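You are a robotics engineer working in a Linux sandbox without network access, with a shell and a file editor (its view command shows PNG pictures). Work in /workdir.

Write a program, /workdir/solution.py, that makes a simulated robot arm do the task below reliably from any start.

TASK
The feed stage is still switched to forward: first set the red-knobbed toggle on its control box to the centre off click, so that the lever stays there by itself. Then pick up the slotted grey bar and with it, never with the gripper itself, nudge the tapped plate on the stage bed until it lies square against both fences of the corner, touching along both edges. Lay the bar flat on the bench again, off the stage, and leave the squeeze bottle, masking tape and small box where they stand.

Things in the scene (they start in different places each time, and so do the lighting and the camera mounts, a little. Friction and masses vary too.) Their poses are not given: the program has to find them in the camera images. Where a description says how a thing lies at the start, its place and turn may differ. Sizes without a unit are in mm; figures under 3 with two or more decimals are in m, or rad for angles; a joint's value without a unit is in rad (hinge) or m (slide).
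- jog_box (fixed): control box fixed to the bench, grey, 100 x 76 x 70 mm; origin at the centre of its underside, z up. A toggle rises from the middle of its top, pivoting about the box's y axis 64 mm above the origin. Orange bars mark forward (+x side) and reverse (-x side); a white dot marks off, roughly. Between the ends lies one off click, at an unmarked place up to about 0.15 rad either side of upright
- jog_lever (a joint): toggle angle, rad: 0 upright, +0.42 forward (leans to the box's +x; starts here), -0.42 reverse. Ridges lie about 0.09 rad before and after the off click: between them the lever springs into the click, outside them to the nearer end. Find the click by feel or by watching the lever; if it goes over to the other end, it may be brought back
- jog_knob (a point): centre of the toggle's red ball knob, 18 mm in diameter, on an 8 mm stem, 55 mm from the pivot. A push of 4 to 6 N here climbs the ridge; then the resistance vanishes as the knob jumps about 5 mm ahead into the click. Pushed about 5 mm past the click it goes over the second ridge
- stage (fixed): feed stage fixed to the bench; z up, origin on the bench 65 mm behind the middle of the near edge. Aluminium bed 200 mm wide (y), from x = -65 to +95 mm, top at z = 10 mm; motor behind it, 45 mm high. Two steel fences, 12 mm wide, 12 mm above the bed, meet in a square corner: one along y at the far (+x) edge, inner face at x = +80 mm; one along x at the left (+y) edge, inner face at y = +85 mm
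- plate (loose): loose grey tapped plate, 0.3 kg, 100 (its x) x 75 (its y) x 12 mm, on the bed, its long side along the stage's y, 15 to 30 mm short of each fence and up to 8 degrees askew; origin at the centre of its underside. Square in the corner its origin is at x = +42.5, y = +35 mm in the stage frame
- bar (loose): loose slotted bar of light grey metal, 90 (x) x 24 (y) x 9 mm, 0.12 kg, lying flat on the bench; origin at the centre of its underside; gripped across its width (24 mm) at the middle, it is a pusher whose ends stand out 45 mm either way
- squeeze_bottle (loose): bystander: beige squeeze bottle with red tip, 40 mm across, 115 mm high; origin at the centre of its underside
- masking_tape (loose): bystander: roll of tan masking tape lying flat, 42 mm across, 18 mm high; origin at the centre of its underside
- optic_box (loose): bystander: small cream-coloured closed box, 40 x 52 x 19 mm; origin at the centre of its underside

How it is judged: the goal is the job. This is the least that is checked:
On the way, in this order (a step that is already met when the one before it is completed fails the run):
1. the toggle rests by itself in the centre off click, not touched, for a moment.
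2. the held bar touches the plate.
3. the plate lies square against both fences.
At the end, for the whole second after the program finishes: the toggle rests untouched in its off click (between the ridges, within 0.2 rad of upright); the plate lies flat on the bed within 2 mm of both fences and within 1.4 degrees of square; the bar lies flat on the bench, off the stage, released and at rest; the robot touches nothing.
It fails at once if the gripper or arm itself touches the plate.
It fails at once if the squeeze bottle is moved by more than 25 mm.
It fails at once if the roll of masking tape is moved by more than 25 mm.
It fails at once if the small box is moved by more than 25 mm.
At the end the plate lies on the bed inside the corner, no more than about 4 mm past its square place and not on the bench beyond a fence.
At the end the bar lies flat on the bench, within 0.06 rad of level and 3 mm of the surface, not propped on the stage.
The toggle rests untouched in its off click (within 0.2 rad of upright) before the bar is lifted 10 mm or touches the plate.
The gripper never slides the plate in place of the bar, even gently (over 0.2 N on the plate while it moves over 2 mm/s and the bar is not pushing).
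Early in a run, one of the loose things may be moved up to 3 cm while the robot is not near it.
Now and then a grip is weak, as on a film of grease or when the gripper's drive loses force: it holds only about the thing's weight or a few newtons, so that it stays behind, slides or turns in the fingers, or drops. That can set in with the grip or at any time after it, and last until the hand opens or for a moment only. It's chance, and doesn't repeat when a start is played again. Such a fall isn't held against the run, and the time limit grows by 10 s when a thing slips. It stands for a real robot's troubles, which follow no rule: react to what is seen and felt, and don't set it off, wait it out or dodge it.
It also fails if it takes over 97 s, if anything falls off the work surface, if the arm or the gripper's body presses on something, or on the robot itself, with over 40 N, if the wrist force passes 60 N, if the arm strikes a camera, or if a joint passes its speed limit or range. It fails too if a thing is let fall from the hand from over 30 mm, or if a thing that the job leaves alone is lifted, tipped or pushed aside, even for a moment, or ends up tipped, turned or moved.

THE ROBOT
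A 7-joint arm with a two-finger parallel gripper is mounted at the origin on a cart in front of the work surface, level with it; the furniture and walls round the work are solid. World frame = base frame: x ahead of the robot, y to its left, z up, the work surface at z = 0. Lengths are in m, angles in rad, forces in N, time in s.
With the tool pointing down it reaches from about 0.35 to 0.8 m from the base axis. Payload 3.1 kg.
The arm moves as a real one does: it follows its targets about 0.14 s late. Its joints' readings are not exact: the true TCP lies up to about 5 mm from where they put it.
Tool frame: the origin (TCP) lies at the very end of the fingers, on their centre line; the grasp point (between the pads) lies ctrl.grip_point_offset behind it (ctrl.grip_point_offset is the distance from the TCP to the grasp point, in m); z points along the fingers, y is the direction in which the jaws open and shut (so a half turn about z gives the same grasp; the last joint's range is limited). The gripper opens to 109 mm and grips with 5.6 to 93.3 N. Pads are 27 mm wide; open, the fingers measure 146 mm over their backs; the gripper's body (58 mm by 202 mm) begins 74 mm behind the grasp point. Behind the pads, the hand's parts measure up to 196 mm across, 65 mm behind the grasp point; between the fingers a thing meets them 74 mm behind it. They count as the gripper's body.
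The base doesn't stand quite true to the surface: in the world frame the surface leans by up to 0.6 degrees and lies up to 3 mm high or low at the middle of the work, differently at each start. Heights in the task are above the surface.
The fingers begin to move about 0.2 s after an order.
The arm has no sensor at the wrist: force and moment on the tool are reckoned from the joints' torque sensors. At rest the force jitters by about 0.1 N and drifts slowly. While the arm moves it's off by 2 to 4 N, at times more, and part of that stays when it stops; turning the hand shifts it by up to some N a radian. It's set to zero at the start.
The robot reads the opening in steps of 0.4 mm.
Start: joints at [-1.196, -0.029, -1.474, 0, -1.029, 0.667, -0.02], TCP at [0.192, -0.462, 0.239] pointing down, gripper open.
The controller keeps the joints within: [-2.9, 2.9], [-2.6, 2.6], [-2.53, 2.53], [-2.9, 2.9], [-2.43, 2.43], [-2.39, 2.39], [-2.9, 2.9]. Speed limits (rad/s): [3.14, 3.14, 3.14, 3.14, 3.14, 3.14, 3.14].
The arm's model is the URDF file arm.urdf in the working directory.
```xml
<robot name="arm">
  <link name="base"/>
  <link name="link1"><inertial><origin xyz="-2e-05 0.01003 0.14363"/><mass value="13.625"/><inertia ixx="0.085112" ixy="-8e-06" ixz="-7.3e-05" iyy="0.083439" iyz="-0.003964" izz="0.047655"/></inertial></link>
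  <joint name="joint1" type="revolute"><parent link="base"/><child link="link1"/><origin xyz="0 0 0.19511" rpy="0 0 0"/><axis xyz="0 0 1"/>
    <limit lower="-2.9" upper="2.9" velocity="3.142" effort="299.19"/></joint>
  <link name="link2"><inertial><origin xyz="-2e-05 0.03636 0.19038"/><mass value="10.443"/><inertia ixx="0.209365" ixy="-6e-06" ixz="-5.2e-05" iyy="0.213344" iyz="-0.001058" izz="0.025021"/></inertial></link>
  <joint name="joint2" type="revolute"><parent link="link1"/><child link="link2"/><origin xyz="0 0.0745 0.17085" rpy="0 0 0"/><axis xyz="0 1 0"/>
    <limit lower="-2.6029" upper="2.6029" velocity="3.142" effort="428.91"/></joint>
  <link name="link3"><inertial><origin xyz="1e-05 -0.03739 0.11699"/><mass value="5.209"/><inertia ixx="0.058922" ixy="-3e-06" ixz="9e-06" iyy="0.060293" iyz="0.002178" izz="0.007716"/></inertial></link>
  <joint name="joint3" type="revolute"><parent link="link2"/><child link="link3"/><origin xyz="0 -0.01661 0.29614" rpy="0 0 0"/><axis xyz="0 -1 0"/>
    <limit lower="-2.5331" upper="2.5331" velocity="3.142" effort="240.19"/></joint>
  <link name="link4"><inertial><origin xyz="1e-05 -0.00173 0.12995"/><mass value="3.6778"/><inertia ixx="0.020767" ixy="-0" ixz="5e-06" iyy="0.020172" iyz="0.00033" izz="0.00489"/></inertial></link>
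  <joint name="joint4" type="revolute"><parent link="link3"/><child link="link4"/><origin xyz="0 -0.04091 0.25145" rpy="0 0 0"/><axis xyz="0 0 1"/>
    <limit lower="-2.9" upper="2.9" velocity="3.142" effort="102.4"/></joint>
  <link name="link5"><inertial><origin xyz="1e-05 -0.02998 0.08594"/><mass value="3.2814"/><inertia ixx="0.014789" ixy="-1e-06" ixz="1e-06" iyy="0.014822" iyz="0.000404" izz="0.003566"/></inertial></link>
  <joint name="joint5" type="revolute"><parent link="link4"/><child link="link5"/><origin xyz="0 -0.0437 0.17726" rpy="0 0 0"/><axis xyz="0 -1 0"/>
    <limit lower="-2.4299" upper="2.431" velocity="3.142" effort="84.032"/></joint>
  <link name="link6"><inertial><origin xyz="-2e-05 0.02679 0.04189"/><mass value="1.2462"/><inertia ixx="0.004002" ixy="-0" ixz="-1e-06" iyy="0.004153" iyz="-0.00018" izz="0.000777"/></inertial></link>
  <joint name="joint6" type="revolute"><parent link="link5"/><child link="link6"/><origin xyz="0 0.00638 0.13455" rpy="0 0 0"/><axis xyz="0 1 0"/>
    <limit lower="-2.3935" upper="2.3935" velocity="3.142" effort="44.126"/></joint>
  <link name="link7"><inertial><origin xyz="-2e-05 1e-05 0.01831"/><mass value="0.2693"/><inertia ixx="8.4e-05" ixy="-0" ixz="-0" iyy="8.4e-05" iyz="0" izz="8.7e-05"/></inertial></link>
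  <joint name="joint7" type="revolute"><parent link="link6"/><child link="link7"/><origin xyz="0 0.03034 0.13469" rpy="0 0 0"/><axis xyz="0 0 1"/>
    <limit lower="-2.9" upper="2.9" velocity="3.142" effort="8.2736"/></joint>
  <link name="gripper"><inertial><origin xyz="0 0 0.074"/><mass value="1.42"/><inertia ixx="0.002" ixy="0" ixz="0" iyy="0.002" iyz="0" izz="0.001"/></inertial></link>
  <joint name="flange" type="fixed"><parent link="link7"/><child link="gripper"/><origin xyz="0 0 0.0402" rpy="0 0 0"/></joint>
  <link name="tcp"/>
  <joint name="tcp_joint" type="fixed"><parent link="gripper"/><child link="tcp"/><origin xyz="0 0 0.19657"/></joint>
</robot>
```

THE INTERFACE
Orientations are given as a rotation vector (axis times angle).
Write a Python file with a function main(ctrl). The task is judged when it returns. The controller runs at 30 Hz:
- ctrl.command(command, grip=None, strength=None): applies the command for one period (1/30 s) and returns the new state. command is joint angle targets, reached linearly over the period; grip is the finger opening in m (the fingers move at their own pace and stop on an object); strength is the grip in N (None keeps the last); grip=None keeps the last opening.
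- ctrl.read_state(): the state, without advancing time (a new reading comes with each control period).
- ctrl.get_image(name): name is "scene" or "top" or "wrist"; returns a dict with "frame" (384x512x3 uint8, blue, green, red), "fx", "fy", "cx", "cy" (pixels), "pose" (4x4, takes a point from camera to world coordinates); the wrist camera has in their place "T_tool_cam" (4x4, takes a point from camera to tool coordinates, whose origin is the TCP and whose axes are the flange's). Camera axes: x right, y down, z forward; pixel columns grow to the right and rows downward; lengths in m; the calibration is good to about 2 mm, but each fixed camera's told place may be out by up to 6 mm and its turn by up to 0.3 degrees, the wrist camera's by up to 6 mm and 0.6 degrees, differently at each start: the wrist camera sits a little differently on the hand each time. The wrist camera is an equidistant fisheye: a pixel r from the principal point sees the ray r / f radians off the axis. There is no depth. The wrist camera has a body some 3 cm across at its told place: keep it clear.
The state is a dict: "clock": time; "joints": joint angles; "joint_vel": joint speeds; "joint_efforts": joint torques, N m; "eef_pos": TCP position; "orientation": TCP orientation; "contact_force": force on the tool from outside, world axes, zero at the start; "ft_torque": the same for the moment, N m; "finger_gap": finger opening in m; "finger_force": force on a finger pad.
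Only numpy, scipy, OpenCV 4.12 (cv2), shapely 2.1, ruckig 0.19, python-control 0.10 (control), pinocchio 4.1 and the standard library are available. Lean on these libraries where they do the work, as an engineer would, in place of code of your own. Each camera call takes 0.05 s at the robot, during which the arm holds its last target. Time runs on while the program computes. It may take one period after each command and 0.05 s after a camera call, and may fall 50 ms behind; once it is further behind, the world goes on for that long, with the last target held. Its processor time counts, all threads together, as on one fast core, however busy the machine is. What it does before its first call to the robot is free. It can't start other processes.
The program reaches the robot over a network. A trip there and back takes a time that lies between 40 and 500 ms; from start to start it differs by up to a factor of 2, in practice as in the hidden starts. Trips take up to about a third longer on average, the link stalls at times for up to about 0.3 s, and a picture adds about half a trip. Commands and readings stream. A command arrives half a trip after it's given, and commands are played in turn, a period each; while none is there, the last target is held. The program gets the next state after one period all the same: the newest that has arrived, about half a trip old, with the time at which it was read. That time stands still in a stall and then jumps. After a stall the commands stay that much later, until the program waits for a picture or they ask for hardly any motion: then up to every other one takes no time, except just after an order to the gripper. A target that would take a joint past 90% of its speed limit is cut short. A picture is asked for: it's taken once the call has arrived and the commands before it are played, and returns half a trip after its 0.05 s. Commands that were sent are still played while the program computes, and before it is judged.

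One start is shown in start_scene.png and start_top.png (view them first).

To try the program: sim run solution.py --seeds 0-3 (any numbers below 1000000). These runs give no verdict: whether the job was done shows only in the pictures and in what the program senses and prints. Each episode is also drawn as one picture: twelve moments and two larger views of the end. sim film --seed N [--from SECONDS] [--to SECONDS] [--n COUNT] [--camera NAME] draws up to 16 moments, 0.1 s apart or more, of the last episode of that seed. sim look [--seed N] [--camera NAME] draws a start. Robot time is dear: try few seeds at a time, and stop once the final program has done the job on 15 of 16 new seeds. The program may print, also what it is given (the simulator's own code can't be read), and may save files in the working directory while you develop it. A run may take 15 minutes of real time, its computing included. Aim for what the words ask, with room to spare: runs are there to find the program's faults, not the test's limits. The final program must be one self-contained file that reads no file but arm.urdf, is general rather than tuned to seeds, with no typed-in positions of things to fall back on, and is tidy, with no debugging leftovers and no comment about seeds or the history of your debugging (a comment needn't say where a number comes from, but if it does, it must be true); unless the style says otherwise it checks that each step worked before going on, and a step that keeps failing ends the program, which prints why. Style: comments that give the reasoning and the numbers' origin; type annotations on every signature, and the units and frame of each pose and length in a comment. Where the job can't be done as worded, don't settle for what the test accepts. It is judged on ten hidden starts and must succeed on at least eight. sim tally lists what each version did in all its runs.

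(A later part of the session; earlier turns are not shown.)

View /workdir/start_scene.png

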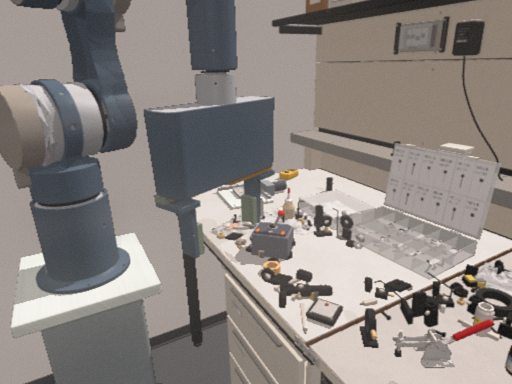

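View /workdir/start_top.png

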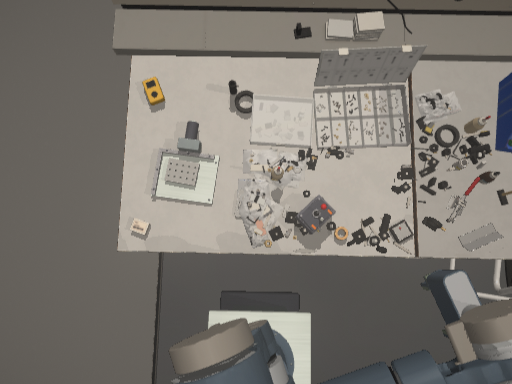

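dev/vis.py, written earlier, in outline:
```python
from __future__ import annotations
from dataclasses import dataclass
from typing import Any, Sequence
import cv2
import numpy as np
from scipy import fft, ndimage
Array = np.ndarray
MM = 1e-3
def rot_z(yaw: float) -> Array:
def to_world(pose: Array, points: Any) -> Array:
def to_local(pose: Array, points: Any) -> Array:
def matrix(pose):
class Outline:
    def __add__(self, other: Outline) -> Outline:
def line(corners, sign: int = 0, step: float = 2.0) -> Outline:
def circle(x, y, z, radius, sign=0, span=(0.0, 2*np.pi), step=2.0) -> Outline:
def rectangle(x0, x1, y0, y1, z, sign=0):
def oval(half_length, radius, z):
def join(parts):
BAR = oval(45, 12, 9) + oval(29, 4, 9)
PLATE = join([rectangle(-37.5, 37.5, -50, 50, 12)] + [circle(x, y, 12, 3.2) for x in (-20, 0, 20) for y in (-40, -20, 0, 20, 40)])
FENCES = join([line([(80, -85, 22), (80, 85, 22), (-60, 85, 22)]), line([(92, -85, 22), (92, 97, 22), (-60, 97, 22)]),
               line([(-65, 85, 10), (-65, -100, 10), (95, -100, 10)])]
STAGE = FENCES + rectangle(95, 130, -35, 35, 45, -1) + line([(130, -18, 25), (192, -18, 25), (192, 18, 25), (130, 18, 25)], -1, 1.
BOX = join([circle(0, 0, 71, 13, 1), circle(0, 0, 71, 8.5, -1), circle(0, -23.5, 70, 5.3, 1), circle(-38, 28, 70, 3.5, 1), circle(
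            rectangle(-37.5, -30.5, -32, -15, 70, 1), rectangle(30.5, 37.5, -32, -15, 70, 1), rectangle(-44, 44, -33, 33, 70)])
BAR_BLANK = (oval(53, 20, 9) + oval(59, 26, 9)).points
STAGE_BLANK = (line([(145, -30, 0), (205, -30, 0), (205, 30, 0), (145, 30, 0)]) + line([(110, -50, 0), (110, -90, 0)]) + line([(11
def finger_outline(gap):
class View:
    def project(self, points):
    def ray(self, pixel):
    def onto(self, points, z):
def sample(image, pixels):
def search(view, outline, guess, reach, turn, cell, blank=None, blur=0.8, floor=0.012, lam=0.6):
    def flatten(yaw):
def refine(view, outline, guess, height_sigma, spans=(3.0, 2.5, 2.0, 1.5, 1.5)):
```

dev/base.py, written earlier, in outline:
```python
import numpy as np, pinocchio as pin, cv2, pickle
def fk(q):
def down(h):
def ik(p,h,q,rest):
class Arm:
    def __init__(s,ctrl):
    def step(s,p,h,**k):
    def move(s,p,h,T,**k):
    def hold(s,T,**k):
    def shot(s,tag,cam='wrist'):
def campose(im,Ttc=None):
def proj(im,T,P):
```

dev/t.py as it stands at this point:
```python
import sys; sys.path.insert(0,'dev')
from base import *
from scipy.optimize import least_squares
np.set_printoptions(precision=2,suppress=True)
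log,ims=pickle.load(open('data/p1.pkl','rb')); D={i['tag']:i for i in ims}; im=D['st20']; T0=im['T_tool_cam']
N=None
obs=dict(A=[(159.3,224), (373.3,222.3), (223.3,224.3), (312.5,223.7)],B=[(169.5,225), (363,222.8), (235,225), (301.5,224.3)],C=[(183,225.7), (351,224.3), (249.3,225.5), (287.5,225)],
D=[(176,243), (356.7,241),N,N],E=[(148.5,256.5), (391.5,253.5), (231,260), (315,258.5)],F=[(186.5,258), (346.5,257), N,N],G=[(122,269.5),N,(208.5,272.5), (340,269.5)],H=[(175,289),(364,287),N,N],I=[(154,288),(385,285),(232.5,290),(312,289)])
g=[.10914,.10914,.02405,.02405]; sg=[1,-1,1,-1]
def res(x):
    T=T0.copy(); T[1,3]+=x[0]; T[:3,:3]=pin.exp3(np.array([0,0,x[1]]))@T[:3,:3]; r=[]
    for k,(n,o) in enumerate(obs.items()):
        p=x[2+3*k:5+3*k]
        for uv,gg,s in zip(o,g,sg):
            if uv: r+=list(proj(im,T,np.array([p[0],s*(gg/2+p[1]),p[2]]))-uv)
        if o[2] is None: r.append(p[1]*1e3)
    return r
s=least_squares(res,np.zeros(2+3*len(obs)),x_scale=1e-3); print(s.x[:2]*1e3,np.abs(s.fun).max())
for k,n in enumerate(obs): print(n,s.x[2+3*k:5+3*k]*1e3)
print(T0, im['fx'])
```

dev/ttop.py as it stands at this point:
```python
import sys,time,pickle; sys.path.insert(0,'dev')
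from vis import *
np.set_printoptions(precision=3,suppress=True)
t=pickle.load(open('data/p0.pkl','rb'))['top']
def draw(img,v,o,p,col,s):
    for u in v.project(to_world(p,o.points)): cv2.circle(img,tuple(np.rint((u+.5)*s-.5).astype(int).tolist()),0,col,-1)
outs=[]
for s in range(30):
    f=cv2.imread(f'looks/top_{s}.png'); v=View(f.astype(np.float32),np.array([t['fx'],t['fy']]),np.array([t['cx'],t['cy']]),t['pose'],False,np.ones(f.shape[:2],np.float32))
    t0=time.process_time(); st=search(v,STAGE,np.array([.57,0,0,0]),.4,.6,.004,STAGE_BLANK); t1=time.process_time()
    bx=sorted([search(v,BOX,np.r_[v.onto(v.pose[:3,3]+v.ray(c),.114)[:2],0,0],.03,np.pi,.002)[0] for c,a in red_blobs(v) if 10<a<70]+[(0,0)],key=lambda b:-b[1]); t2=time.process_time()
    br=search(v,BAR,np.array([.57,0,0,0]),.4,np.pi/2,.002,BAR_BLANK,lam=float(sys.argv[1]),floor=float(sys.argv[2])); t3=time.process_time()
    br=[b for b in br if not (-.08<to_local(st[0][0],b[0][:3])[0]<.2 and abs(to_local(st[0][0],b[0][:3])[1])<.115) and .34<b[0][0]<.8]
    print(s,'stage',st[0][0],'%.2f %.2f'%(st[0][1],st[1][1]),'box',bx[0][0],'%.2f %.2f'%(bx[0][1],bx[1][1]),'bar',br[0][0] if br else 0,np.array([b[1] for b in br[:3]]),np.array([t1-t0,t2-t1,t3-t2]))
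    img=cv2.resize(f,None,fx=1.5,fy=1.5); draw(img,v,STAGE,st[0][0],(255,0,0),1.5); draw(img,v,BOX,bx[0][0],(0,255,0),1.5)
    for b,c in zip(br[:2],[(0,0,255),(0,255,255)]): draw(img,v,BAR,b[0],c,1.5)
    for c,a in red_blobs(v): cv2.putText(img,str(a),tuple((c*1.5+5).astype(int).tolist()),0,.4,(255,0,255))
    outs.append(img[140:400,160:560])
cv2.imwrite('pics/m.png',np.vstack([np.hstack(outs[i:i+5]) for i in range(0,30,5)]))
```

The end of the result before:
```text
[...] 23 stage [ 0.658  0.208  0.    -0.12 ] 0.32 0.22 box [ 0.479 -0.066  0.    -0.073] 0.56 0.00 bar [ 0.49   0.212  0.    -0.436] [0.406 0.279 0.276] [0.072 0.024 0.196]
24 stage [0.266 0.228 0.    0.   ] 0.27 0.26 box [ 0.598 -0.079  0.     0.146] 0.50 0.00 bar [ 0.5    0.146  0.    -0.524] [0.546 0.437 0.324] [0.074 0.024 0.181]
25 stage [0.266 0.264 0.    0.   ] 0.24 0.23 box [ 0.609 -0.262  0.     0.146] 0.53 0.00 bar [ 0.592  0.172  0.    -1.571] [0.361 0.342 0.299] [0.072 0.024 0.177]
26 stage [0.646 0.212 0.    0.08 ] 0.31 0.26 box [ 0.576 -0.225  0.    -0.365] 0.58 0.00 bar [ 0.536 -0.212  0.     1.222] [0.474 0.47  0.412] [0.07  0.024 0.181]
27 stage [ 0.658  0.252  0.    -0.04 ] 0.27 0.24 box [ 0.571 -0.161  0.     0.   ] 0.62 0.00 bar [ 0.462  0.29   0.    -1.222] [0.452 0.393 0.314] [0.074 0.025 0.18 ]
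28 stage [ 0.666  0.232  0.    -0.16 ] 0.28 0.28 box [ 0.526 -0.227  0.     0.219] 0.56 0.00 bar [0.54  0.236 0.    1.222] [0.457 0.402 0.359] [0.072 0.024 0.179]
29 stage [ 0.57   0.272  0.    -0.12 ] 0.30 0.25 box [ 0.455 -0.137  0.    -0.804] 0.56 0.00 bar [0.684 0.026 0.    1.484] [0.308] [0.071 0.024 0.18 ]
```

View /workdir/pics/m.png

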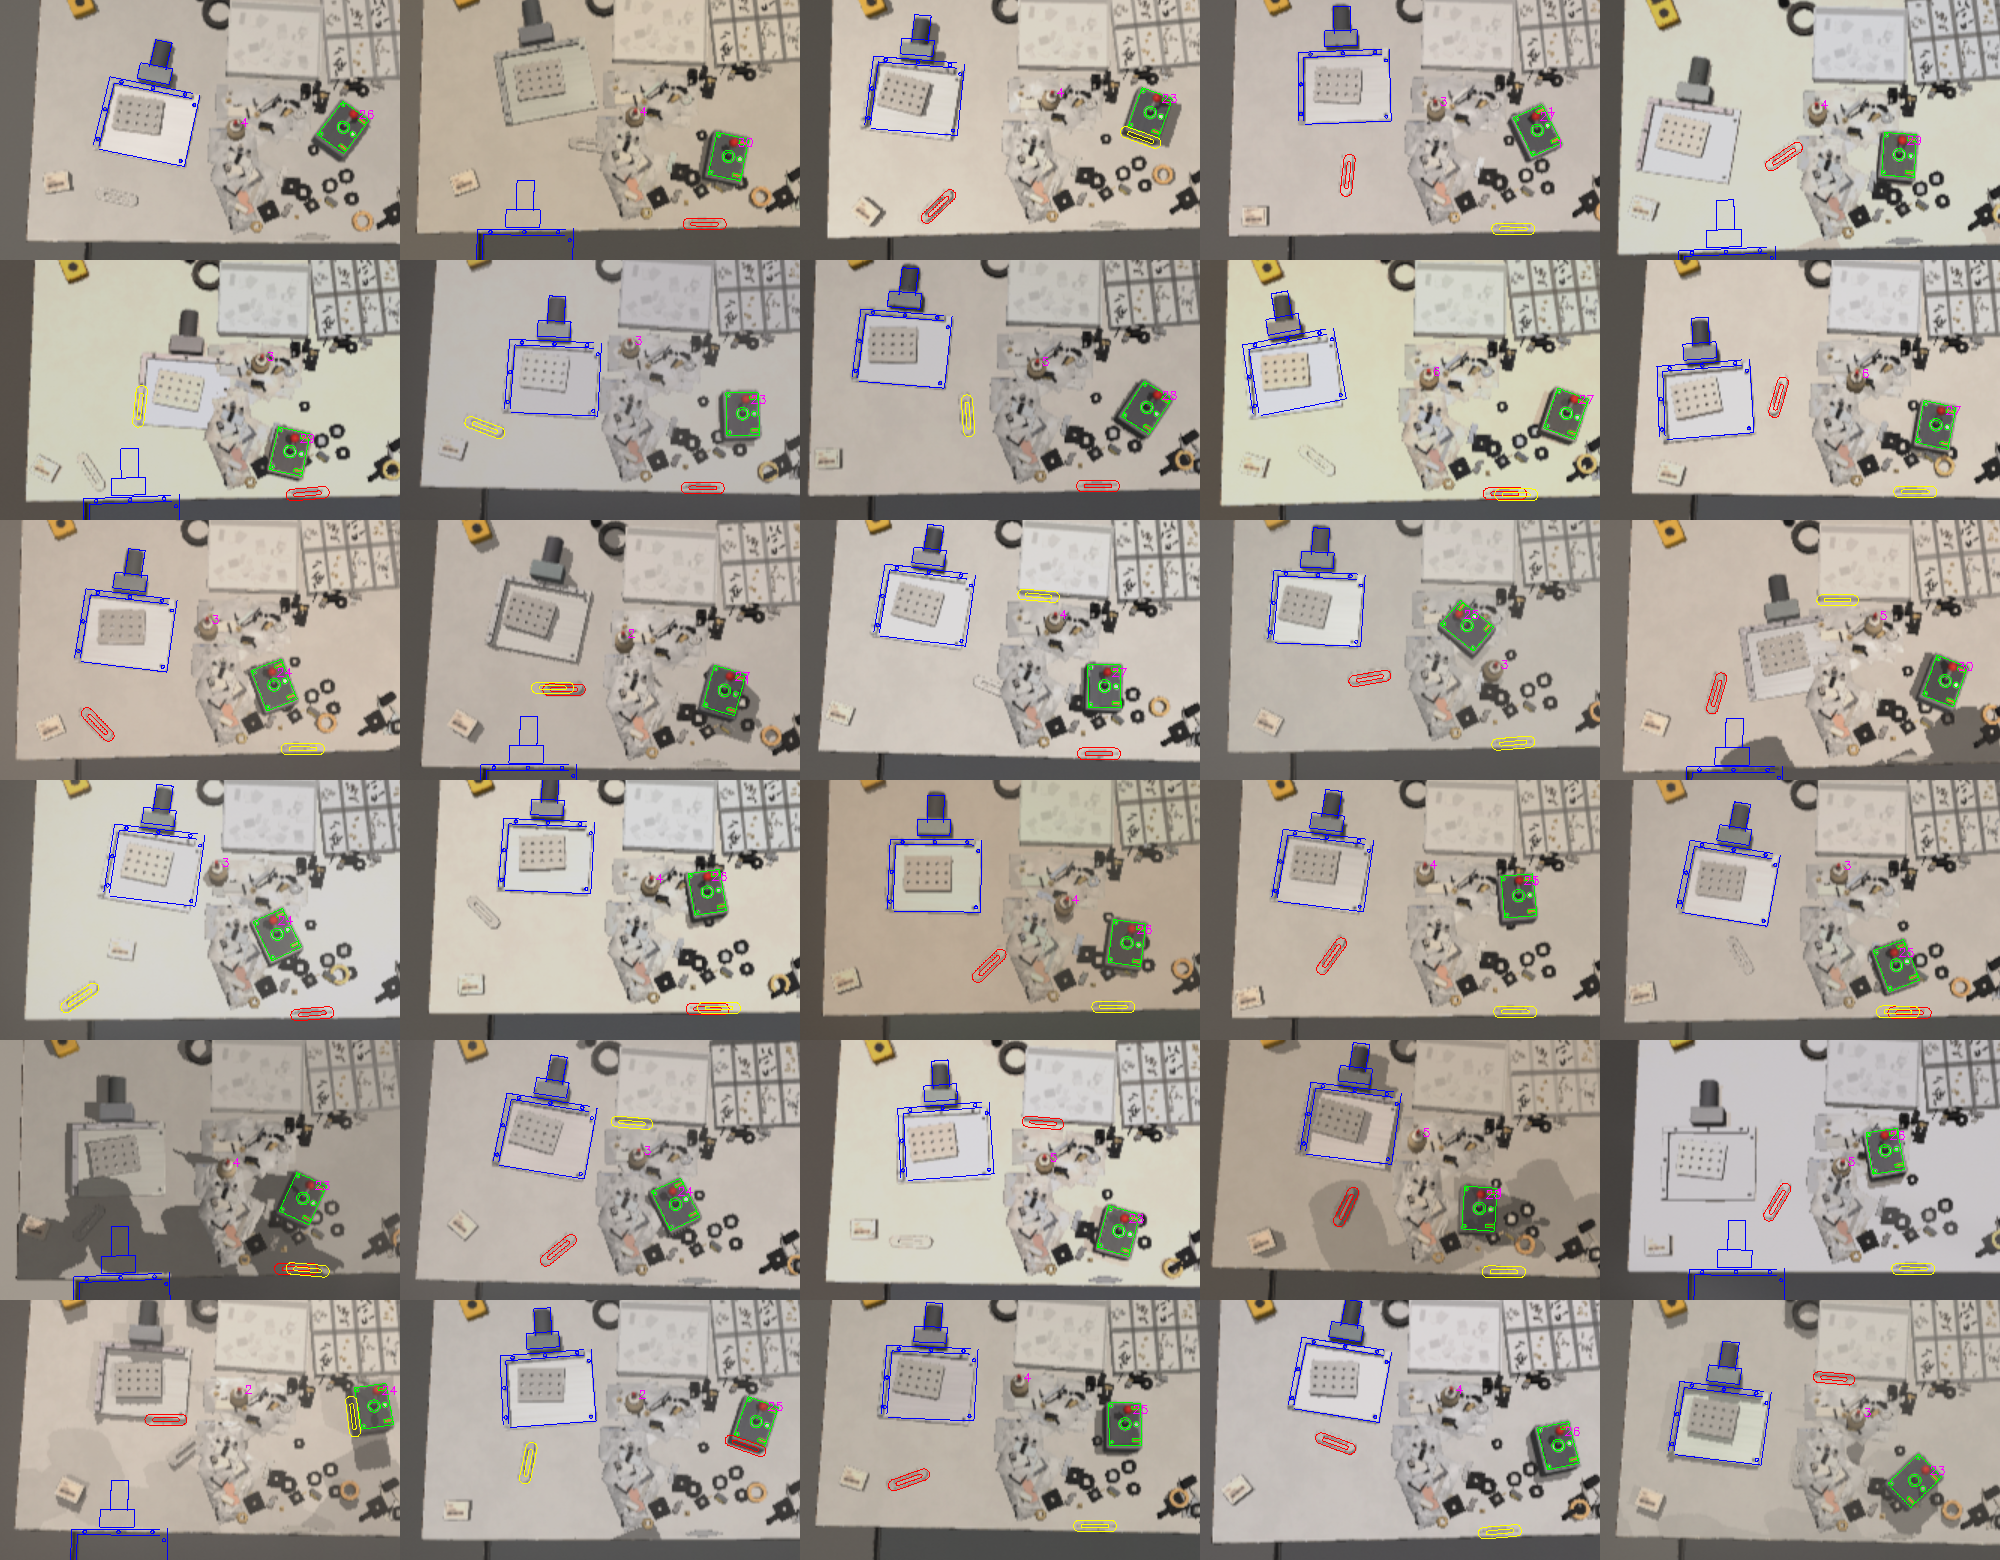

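```bash
cd /workdir; cat > dev/ttop.py <<'E'
import sys,time,pickle; sys.path.insert(0,'dev')
from vis import *
np.set_printoptions(precision=3,suppress=True)
t=pickle.load(open('data/p0.pkl','rb'))['top']
HOLES=join([circle(x, y, 12, 3.2,-1) for x in (-20, 0, 20) for y in (-40, -20, 0, 20, 40)])
for s in range(30):
    f=cv2.imread(f'looks/top_{s}.png'); v=View(f.astype(np.float32),np.array([t['fx'],t['fy']]),np.array([t['cx'],t['cy']]),t['pose'],False,np.ones(f.shape[:2],np.float32))
    t0=time.process_time(); pl=search(v,HOLES,np.array([.57,0,.01,0]),.45,.6,.002,blur=.5); t1=time.process_time()
    far=[p[1] for p in pl if np.linalg.norm(p[0][:2]-pl[0][0][:2])>.08]
    st=search(v,STAGE,np.array([.57,0,0,0]),.45,.6,.004); 
    print(s,pl[0][0],'%.2f %.2f'%(pl[0][1],far[0]),to_local(st[0][0],pl[0][0][:3]),t1-t0)
E
python dev/ttop.py
cat > dev/tw.py <<'E'
import sys,time,pickle; sys.path.insert(0,'dev')
from vis import *
import base
np.set_printoptions(precision=4,suppress=True)
log,ims=pickle.load(open('data/p1.pkl','rb')); D={i['tag']:i for i in ims}
FLIP=np.diag([-1,1,-1,1.])
def mk(im,T): return View(im['frame'].astype(np.float32),np.array([im['fx'],im['fy']]),np.array([im['cx'],im['cy']]),T,True,np.ones((384,512),np.float32))
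for im in ims[1:]:
    v=mk(im,FLIP@im['T_tool_cam']); o=finger_outline(im['st']['finger_gap'])
    g,sc=search(v,o,np.zeros(4),.009,0,.0007)[0]; p,su=refine(v,o,g,.006); print(im['tag'],g*1e3,'%.2f'%sc,p*1e3,'%.2f'%su)
    if im['tag']=='st20': cam=FLIP@np.linalg.inv(matrix(p))@FLIP@im['T_tool_cam']
for n in ('st20','st10','st05','bar12','bar05','lift','held'):
    v=mk(D[n],base.campose(D[n],cam)); v.clear[280:]=0
    t0=time.process_time()
    g,sc=search(v,FENCES,np.array([.565,.21,0,-.15]),.025,.15,.0012)[0]; p,su=refine(v,FENCES,g,.006)
    g2,sc2=search(v,PLATE,np.r_[to_world(p,[.02,.012,.01]),p[3]],.03,.2,.001)[0]; p2,su2=refine(v,PLATE,g2,.003)
    print(n,p,'%.2f %.2f'%(sc,su),to_local(p,p2[:3])*1e3,np.degrees(p2[3]-p[3]).round(2),'%.2f %.2f'%(sc2,su2),time.process_time()-t0)
for n in ('box24open','box16'):
    v=mk(D[n],base.campose(D[n],cam))
    g,sc=search(v,BOX,np.array([.564,-.198,0,-.65]),.025,.15,.001)[0]; p,su=refine(v,BOX,g,.006); print(n,p,sc,su,red_blobs(v))
for n in ('st20','bar12','bar05','bar01'):
    v=mk(D[n],base.campose(D[n],cam)); v.clear[280:]=0
    r=search(v,BAR,np.array([.45,.25,0.004,0]),.15,np.pi/2,.0012,BAR_BLANK); print(n,r[:3],refine(v,BAR,r[0][0],.002))
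E
python dev/tw.py
```

```text
0 [ 0.602  0.23   0.01  -0.15 ] 0.86 0.33 [0.029 0.02  0.01 ] 0.1308961500000001
1 [0.68 0.23 0.01 0.15] 0.85 0.38 [0.024 0.009 0.01 ] 0.10260356000000004
2 [ 0.646  0.306  0.01  -0.225] 0.84 0.43 [0.027 0.031 0.01 ] 0.10160198899999995
3 [ 0.666  0.234  0.01  -0.075] 0.81 0.34 [0.021 0.013 0.01 ] 0.10214231800000007
4 [ 0.556  0.348  0.01  -0.225] 0.88 0.37 [0.024 0.015 0.01 ] 0.0987692280000001
5 [ 0.568  0.144  0.01  -0.225] 0.86 0.37 [0.021 0.01  0.01 ] 0.10140252900000002
6 [ 0.608  0.218  0.01  -0.15 ] 0.83 0.35 [0.037 0.02  0.01 ] 0.10111070900000008
7 [0.666 0.33  0.01  0.   ] 0.81 0.36 [0.018 0.02  0.01 ] 0.10238472000000032
8 [0.608 0.344 0.01  0.075] 0.82 0.37 [0.033 0.015 0.01 ] 0.09965900799999972
9 [0.55  0.318 0.01  0.225] 0.87 0.38 [0.031 0.022 0.01 ] 0.10025234900000024
10 [ 0.62   0.266  0.01  -0.075] 0.69 0.41 [0.025 0.009 0.01 ] 0.1007774079999999
11 [ 0.646  0.25   0.01  -0.3  ] 0.89 0.39 [0.024 0.026 0.01 ] 0.10076659899999996
12 [ 0.67   0.276  0.01  -0.3  ] 0.80 0.44 [0.026 0.015 0.01 ] 0.11534891499999977
13 [ 0.664  0.304  0.01  -0.225] 0.82 0.37 [0.021 0.025 0.01 ] 0.10087151900000002
14 [0.562 0.134 0.01  0.225] 0.74 0.34 [0.026 0.01  0.01 ] 0.1005603690000001
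w0 [-4.9 -2.1  0.   0. ] 0.85 [-4.3498 -1.7115  1.9834  5.393 ] 0.91
box24open [-4.9 -2.1  0.   0. ] 0.81 [-4.3908 -1.7256  2.0735  3.4498] 0.92
box16 [-4.9 -2.1  0.   0. ] 0.83 [-4.0635 -1.8141  2.5767 -0.3784] 0.93
st20 [-4.9 -2.1  0.   0. ] 0.84 [-4.448  -1.6756  2.0985  4.3908] 0.95
st10 [-4.9 -2.1  0.   0. ] 0.85 [-4.3957 -1.7362  2.0763  4.7183] 0.96
st05 [-4.9 -2.1  0.   0. ] 0.86 [-4.3634 -1.6722  2.1427  5.9222] 0.94
st05b [-4.9 -2.1  0.   0. ] 0.81 [-4.2436 -1.6781  2.2894  6.4257] 0.93
bar12 [-4.9 -2.1  0.   0. ] 0.77 [-4.323  -1.7144  2.0656  4.1476] 0.85
bar05 [-4.9 -2.1  0.   0. ] 0.86 [-4.1545 -1.7958  2.3978  0.4655] 0.95
bar01 [-4.9 -2.1  0.   0. ] 0.87 [-4.0907 -1.8508  1.8213 -1.1895] 0.91
touch [-4.9 -2.1  0.   0. ] 0.87 [-4.2661 -1.7802  2.3026  2.8063] 0.95
grip [-4.9 -2.1  0.   0. ] 0.85 [-4.1222 -1.8008  2.307   1.1037] 0.91
lift [-4.9 -2.1  0.   0. ] 0.85 [-3.9664 -1.7879  2.6861 -2.2246] 0.89
held [-4.9 -2.1  0.   0. ] 0.87 [-3.9733 -1.7592  2.8933 -4.2125] 0.93
st20 [ 0.5681  0.2119  0.0016 -0.2028] 0.66 0.61 [26.1256 19.672  17.0122] 3.65 0.50 0.76 0.057435051999999986
st10 [ 0.5687  0.2129  0.0037 -0.2049] 0.57 0.72 [25.498  18.5588 13.1112] 3.83 0.51 0.79 0.05724337199999996
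st05 [ 0.5686  0.2117  0.0032 -0.1982] 0.45 0.55 [25.2928 19.5642 12.7433] 3.57 0.51 0.73 0.0578620729999999
bar12 [ 0.5691  0.2115  0.0041 -0.205 ] 0.49 0.82 [24.8592 17.4828 10.3484] 3.68 0.75 0.93 0.05843688200000008
bar05 [ 0.5691  0.2104  0.0038 -0.2053] 0.34 0.88 [24.6651 19.4798 10.972 ] 3.95 0.57 0.88 0.05922077299999984
lift [ 0.5695  0.2108  0.0042 -0.2045] 0.28 0.72 [24.6596 19.3954 10.8332] 3.81 0.58 0.89 0.06047973400000006
held [ 0.5676  0.2096 -0.0007 -0.2021] 0.44 0.52 [26.2793 21.6632 17.4045] 3.5 0.39 0.87 0.0592569329999999
box24open [ 0.5563 -0.2017  0.0015 -0.6473] 0.7396354675292969 0.8681082914285358 [(array([130.3636,  17.2727]), 44), (array([258.2343, 196.431 ]), 239)]
box16 [ 0.5573 -0.2017  0.0011 -0.6455] 0.6494452953338623 0.7697360004176557 [(array([259.8371, 224.4436]), 399)]
st20 [(array([0.4308, 0.2524, 0.004 , 1.3614]), 0.6620301604270935), (array([0.426 , 0.2284, 0.004 , 1.3614]), 0.33872610330581665), (array([0.5436, 0.2272, 0.004 , 1.4661]), 0.3177625238895416)] (array([0.4291, 0.251 , 0.005 , 1.3455]), 0.5695681702594848)
bar12 [(array([0.4248, 0.25  , 0.004 , 1.309 ]), 0.4499013423919678), (array([0.5088, 0.2872, 0.004 , 1.3614]), 0.21549665927886963), (array([0.5724, 0.2332, 0.004 , 1.4661]), 0.20739571750164032)] (array([0.425 , 0.2501, 0.0053, 1.3245]), 0.6564160113379415)
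bar05 [(array([0.426 , 0.256 , 0.004 , 1.3614]), 0.4089727997779846), (array([0.5748, 0.2332, 0.004 , 1.4661]), 0.2675877809524536), (array([0.42  , 0.2284, 0.004 , 1.3614]), 0.2675269544124603)] (array([0.4264, 0.2586, 0.0078, 1.3408]), 0.48442465134607415)
bar01 [(array([0.426 , 0.2548, 0.004 , 1.3614]), 0.2532346546649933), (array([ 0.4404,  0.4   ,  0.004 , -1.3614]), 0.25053420662879944), (array([0.5772, 0.2344, 0.004 , 1.4661]), 0.20450058579444885)] (array([0.4258, 0.2544, 0.0074, 1.3566]), 0.570469926716701)
Traceback (most recent call last):
  File "/workdir/dev/ttop.py", line 11, in <module>
    print(s,pl[0][0],'%.2f %.2f'%(pl[0][1],far[0]),to_local(st[0][0],pl[0][0][:3]),t1-t0)
                                           ~~~^^^
IndexError: list index out of range
```

```bash
cd /workdir; cat > dev/mot.py <<'E'
import pinocchio as pin
import ruckig
PERIOD = 1 / 30
FLIP = np.diag([-1.0, 1.0, -1.0, 1.0])
HOLES=join([circle(x, y, 12, 3.2,-1) for x in (-20, 0, 20) for y in (-40, -20, 0, 20, 40)])
def wrap(a): return (a + np.pi) % (2 * np.pi) - np.pi
class Robot:
    def __init__(self, ctrl):
        self.model = pin.buildModelFromUrdf("arm.urdf"); self.data = self.model.createData(); self.tcp = self.model.getFrameId("tcp")
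        self.ctrl = ctrl; self.state = ctrl.read_state(); self.joints = np.array(self.state["joints"]); self.rest = self.joints.copy()
        self.target = self.measured(); self.grip = None; self.mount = None
    def hand(self, joints):
        pin.framesForwardKinematics(self.model, self.data, np.asarray(joints)); return self.data.oMf[self.tcp].homogeneous @ FLIP
    def measured(self):
        h = self.hand(self.state["joints"]); return np.r_[h[:3, 3], np.arctan2(h[1, 0], h[0, 0])]
    def solve(self, pose):
        joints = self.joints.copy()
        for _ in range(30):
            h = self.hand(joints)
            error = np.r_[pose[:3] - h[:3, 3], pin.log3(rot_z(pose[3]) @ h[:3, :3].T), -joints[3]]
            J = np.vstack([pin.computeFrameJacobian(self.model, self.data, joints, self.tcp, pin.LOCAL_WORLD_ALIGNED), np.eye(7)[3]])
            if np.abs(error).max() < 1e-5: break
            joints += J.T @ np.linalg.solve(J @ J.T + 1e-5 * np.eye(7), error)
        return joints
    def step(self, pose):
        self.joints = self.solve(pose); self.target = np.array(pose); self.state = self.ctrl.command(self.joints, grip=self.grip, strength=30.)
    def move(self, goal, speed=0.45):
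        plan = ruckig.InputParameter(4); plan.current_position = list(self.target); plan.target_position = list(goal)
        plan.max_velocity = [speed] * 3 + [1.5]; plan.max_acceleration = [1.0] * 3 + [4.0]; plan.max_jerk = [5.0] * 3 + [20.0]
        plan.synchronization = ruckig.Synchronization.Phase
        path = ruckig.Trajectory(4); ruckig.Ruckig(4).calculate(plan, path)
        for t in np.arange(PERIOD, path.duration + PERIOD, PERIOD): self.step(np.array(path.at_time(min(t, path.duration))[0]))
    def settle(self):
        for i in range(30):
            before = self.state; self.step(self.target)
            dt = self.state["clock"] - before["clock"]
            if i > 3 and dt > 0 and np.linalg.norm(self.state["eef_pos"] - before["eef_pos"]) < 0.003 * dt and np.linalg.norm(self.state["eef_pos"] - self.target[:3]) < .002: break
    def look(self, name="wrist"):
        self.settle(); im = self.ctrl.get_image(name); self.state = self.ctrl.read_state(); self.im = im
        if name == "wrist":
            if self.mount is None: self.mount = FLIP @ im["T_tool_cam"]
            pose = self.hand(self.state["joints"]) @ self.mount
        else: pose = im["pose"]
        return View(im["frame"].astype(np.float32), np.array([im["fx"], im["fy"]]), np.array([im["cx"], im["cy"]]), pose, name == "wrist", np.ones((384, 512), np.float32))
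def main(ctrl):
    r = Robot(ctrl); top = r.look("top"); v = r.look(); v.pose = r.mount
    o = finger_outline(r.state["finger_gap"]); p, su = refine(v, o, search(v, o, np.zeros(4), .009, 0, .0007)[0][0], .006); print("cal", p * 1e3, su)
    r.mount = np.linalg.inv(matrix(p)) @ r.mount
    box = max([search(top, BOX, np.r_[top.onto(top.pose[:3, 3] + top.ray(c), .114)[:2], 0, 0], .03, np.pi, .002)[0] for c, a in red_blobs(top) if 10 < a < 70], key=lambda b: b[1])[0]
    plate = search(top, HOLES, np.array([.57, 0, .01, 0]), .45, .6, .002, blur=.5)[0][0]
    az = np.arctan2(box[1], box[0]); side = 1 if wrap(box[3] - az) < 0 else -1; h = box[3] + side * np.pi / 2
    r.move(np.r_[to_world(box, [.01, -side * .025, .17]), h]); v = r.look()
    g, sc = search(v, BOX, box, .025, .15, .001)[0]; box2, su = refine(v, BOX, g, .006); print("box", box, box2, sc, su); box = box2
    def at(a, back=0): return np.r_[to_world(box, [.055 * np.sin(a) + .009 - .0225 + back, 0, .064 + .055 * np.cos(a) - .0115]), h]
    r.grip = .045; p = at(.42, .005); r.move(p + [0, 0, .045, 0]); r.move(p); r.look()
    peak = 0
    for a in np.arange(.51, -.2, -.008 * PERIOD / .055):
        r.step(at(a)); f = r.state["finger_force"]; peak = max(peak, f)
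        if peak > 1 and f < .15: break
    print("stop at", a, peak); r.look(); r.move(at(a, .006)); r.look(); r.move(r.target + [0, 0, .06, 0]); r.grip = .109
    r.move(np.r_[plate[0] - .10, plate[1] - .02, .18, 0]); r.look()
    r.move(np.r_[plate[0] - .06, plate[1], .08, 0]); r.look()
    r.move(np.r_[.38, plate[1] - .05, .14, 0]); r.look()
E
cat > dev/hook.py <<'E'


# ---- development wrapper: records states and pictures
import pickle as _pickle, time as _time, os as _os
_inner = main
class _Tap:
    def __init__(s, c): s.c = c; s.log = []; s.ims = []; s.grip_point_offset = c.grip_point_offset
    def read_state(s): return s.c.read_state()
    def command(s, q, grip=None, strength=None):
        st = s.c.command(q, grip=grip, strength=strength); s.log.append((np.array(q), grip, st)); return st
    def get_image(s, n):
        im = s.c.get_image(n); s.ims.append(dict(im, st=s.c.read_state(), name=n)); return im
def main(ctrl):
    np.set_printoptions(precision=4, suppress=True)
    t = _Tap(ctrl)
    try: _inner(t)
    finally:
        name = 'data/run_%d.pkl' % (_time.time_ns() // 1000 % 10**10 + int(t.ims[0]['frame'].sum()) % 1000)
        _pickle.dump((t.log, t.ims), open(name, 'wb')); print('saved', name)
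E
cat dev/vis.py dev/mot.py dev/hook.py > dev/probe2.py; sim run dev/probe2.py --seeds 1,12,20,24,25
```

```text
seed 1: ran (17.43 s, 0.25 s of it while the program computed)
  peaks (forces smoothed over 0.04 s; joint_speed as a share of its limit): {'wrist_N': 6.19, 'joint_speed': 0.71}
  printed:
    cal [-3.4411  4.0443  1.2139  4.4993] 0.915346117595495
    box [ 0.4645 -0.1808  0.     -0.2192] [ 0.4681 -0.1893 -0.0014 -0.243 ] 0.7303787469863892 0.7807148617202518
    stop at 0.14636363636363403 2.883719801902771
    saved data/run_5567024192.pkl
seed 12: ran (17.52 s, 0.28 s of it while the program computed)
  peaks (forces smoothed over 0.04 s; joint_speed as a share of its limit): {'wrist_N': 6.56, 'joint_speed': 0.57}
  printed:
    cal [ 0.8056  0.57    4.2994 -0.5229] 0.9490101534494244
    box [ 0.4746 -0.1396  0.      0.    ] [ 0.4731 -0.1452 -0.0018 -0.0434] 0.7548099756240845 0.6213681102322197
    stop at -0.00878787878788212 3.0951791256666183
    saved data/run_5567713192.pkl
seed 20: ran (18.33 s, 0.28 s of it while the program computed)
  peaks (forces smoothed over 0.04 s; joint_speed as a share of its limit): {'wrist_N': 6.27, 'joint_speed': 0.73}
  printed:
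    cal [-0.8617 -0.1892  2.7504  0.7977] 0.7843653726171367
    box [ 0.4805 -0.1485  0.     -0.4384] [ 0.4781 -0.147  -0.0009 -0.4631] 0.6814794540405273 0.6099972142019836
    stop at -0.05242424242424604 3.0896054953336716
    saved data/run_5567678290.pkl
seed 24: ran (18.42 s, 0.19 s of it while the program computed)
  peaks (forces smoothed over 0.04 s; joint_speed as a share of its limit): {'wrist_N': 6.58, 'joint_speed': 0.51}
  printed:
    cal [ 3.5238  4.6313 -1.5236  4.9606] 0.9043251100881482
    box [ 0.5673 -0.0735  0.      0.1461] [ 0.5726 -0.0859 -0.0032  0.1707] 0.7134853005409241 0.6077135051434416
    stop at -0.08151515151515532 2.9970820248126984
    saved data/run_5568845081.pkl
seed 25: ran (16.83 s, 0.17 s of it while the program computed)
  peaks (forces smoothed over 0.04 s; joint_speed as a share of its limit): {'wrist_N': 6.03, 'joint_speed': 0.37}
  printed:
    cal [-3.5284  3.8454  0.8615  6.217 ] 0.8286671391044921
    box [ 0.5906 -0.2931  0.      0.1461] [ 0.5935 -0.2956  0.0029  0.1355] 0.7443873286247253 0.743182374070268
    stop at 0.14151515151514915 2.934682220220566
    saved data/run_5578964919.pkl
seed 1 drawn, picture: /workdir/pics/film_7_1.png
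seed 12 drawn, picture: /workdir/pics/film_7_12.png
seed 20 drawn, picture: /workdir/pics/film_7_20.png
seed 24 drawn, picture: /workdir/pics/film_7_24.png
seed 25 drawn, picture: /workdir/pics/film_7_25.png
5 run
```

```bash
cd /workdir; mv data/run_5567024192.pkl data/a1.pkl; mv data/run_5567713192.pkl data/a12.pkl; mv data/run_5567678290.pkl data/a20.pkl; mv data/run_5568845081.pkl data/a24.pkl; mv data/run_5578964919.pkl data/a25.pkl
cat > dev/t.py <<'E'
import sys; sys.path.insert(0,'dev')
from base import *
import matplotlib; matplotlib.use('Agg'); import matplotlib.pyplot as plt
f,a=plt.subplots(5,1,figsize=(14,10)); rows=[]
for ax,s in zip(a,(1,12,20,24,25)):
    log,ims=pickle.load(open(f'data/a{s}.pkl','rb'))
    t=np.array([l[2]['clock'] for l in log]); m=(t>5)&(t<12)
    ax.plot(t[m],np.array([l[2]['finger_force'] for l in log])[m],'.-'); ax.grid()
    print(s,np.diff(t).max(),[round(i['st']['clock'],2) for i in ims])
    rows.append(np.hstack([i['frame'][:300] for i in ims[5:]]))
plt.tight_layout(); plt.savefig('pics/p.png'); cv2.imwrite('pics/m.png',np.vstack(rows))
E
python dev/t.py
```

View /workdir/pics/p.png

View /workdir/pics/m.png

```text
1 0.4750000000000001 [1.01, 1.38, 3.56, 5.65, 8.72, 9.69, 12.72, 14.29, 16.08]
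12 0.45000000000000007 [0.62, 0.93, 3.17, 5.05, 9.11, 9.87, 13.0, 14.43, 16.18]
20 0.47499999999999987 [0.99, 1.32, 4.19, 6.03, 10.42, 11.18, 13.88, 15.4, 17.0]
24 0.4334 [1.07, 1.44, 3.73, 5.74, 10.38, 11.22, 14.06, 15.43, 17.07]
25 0.3500000000000001 [0.98, 1.3, 3.76, 5.52, 8.57, 9.33, 12.36, 13.75, 15.5]
```

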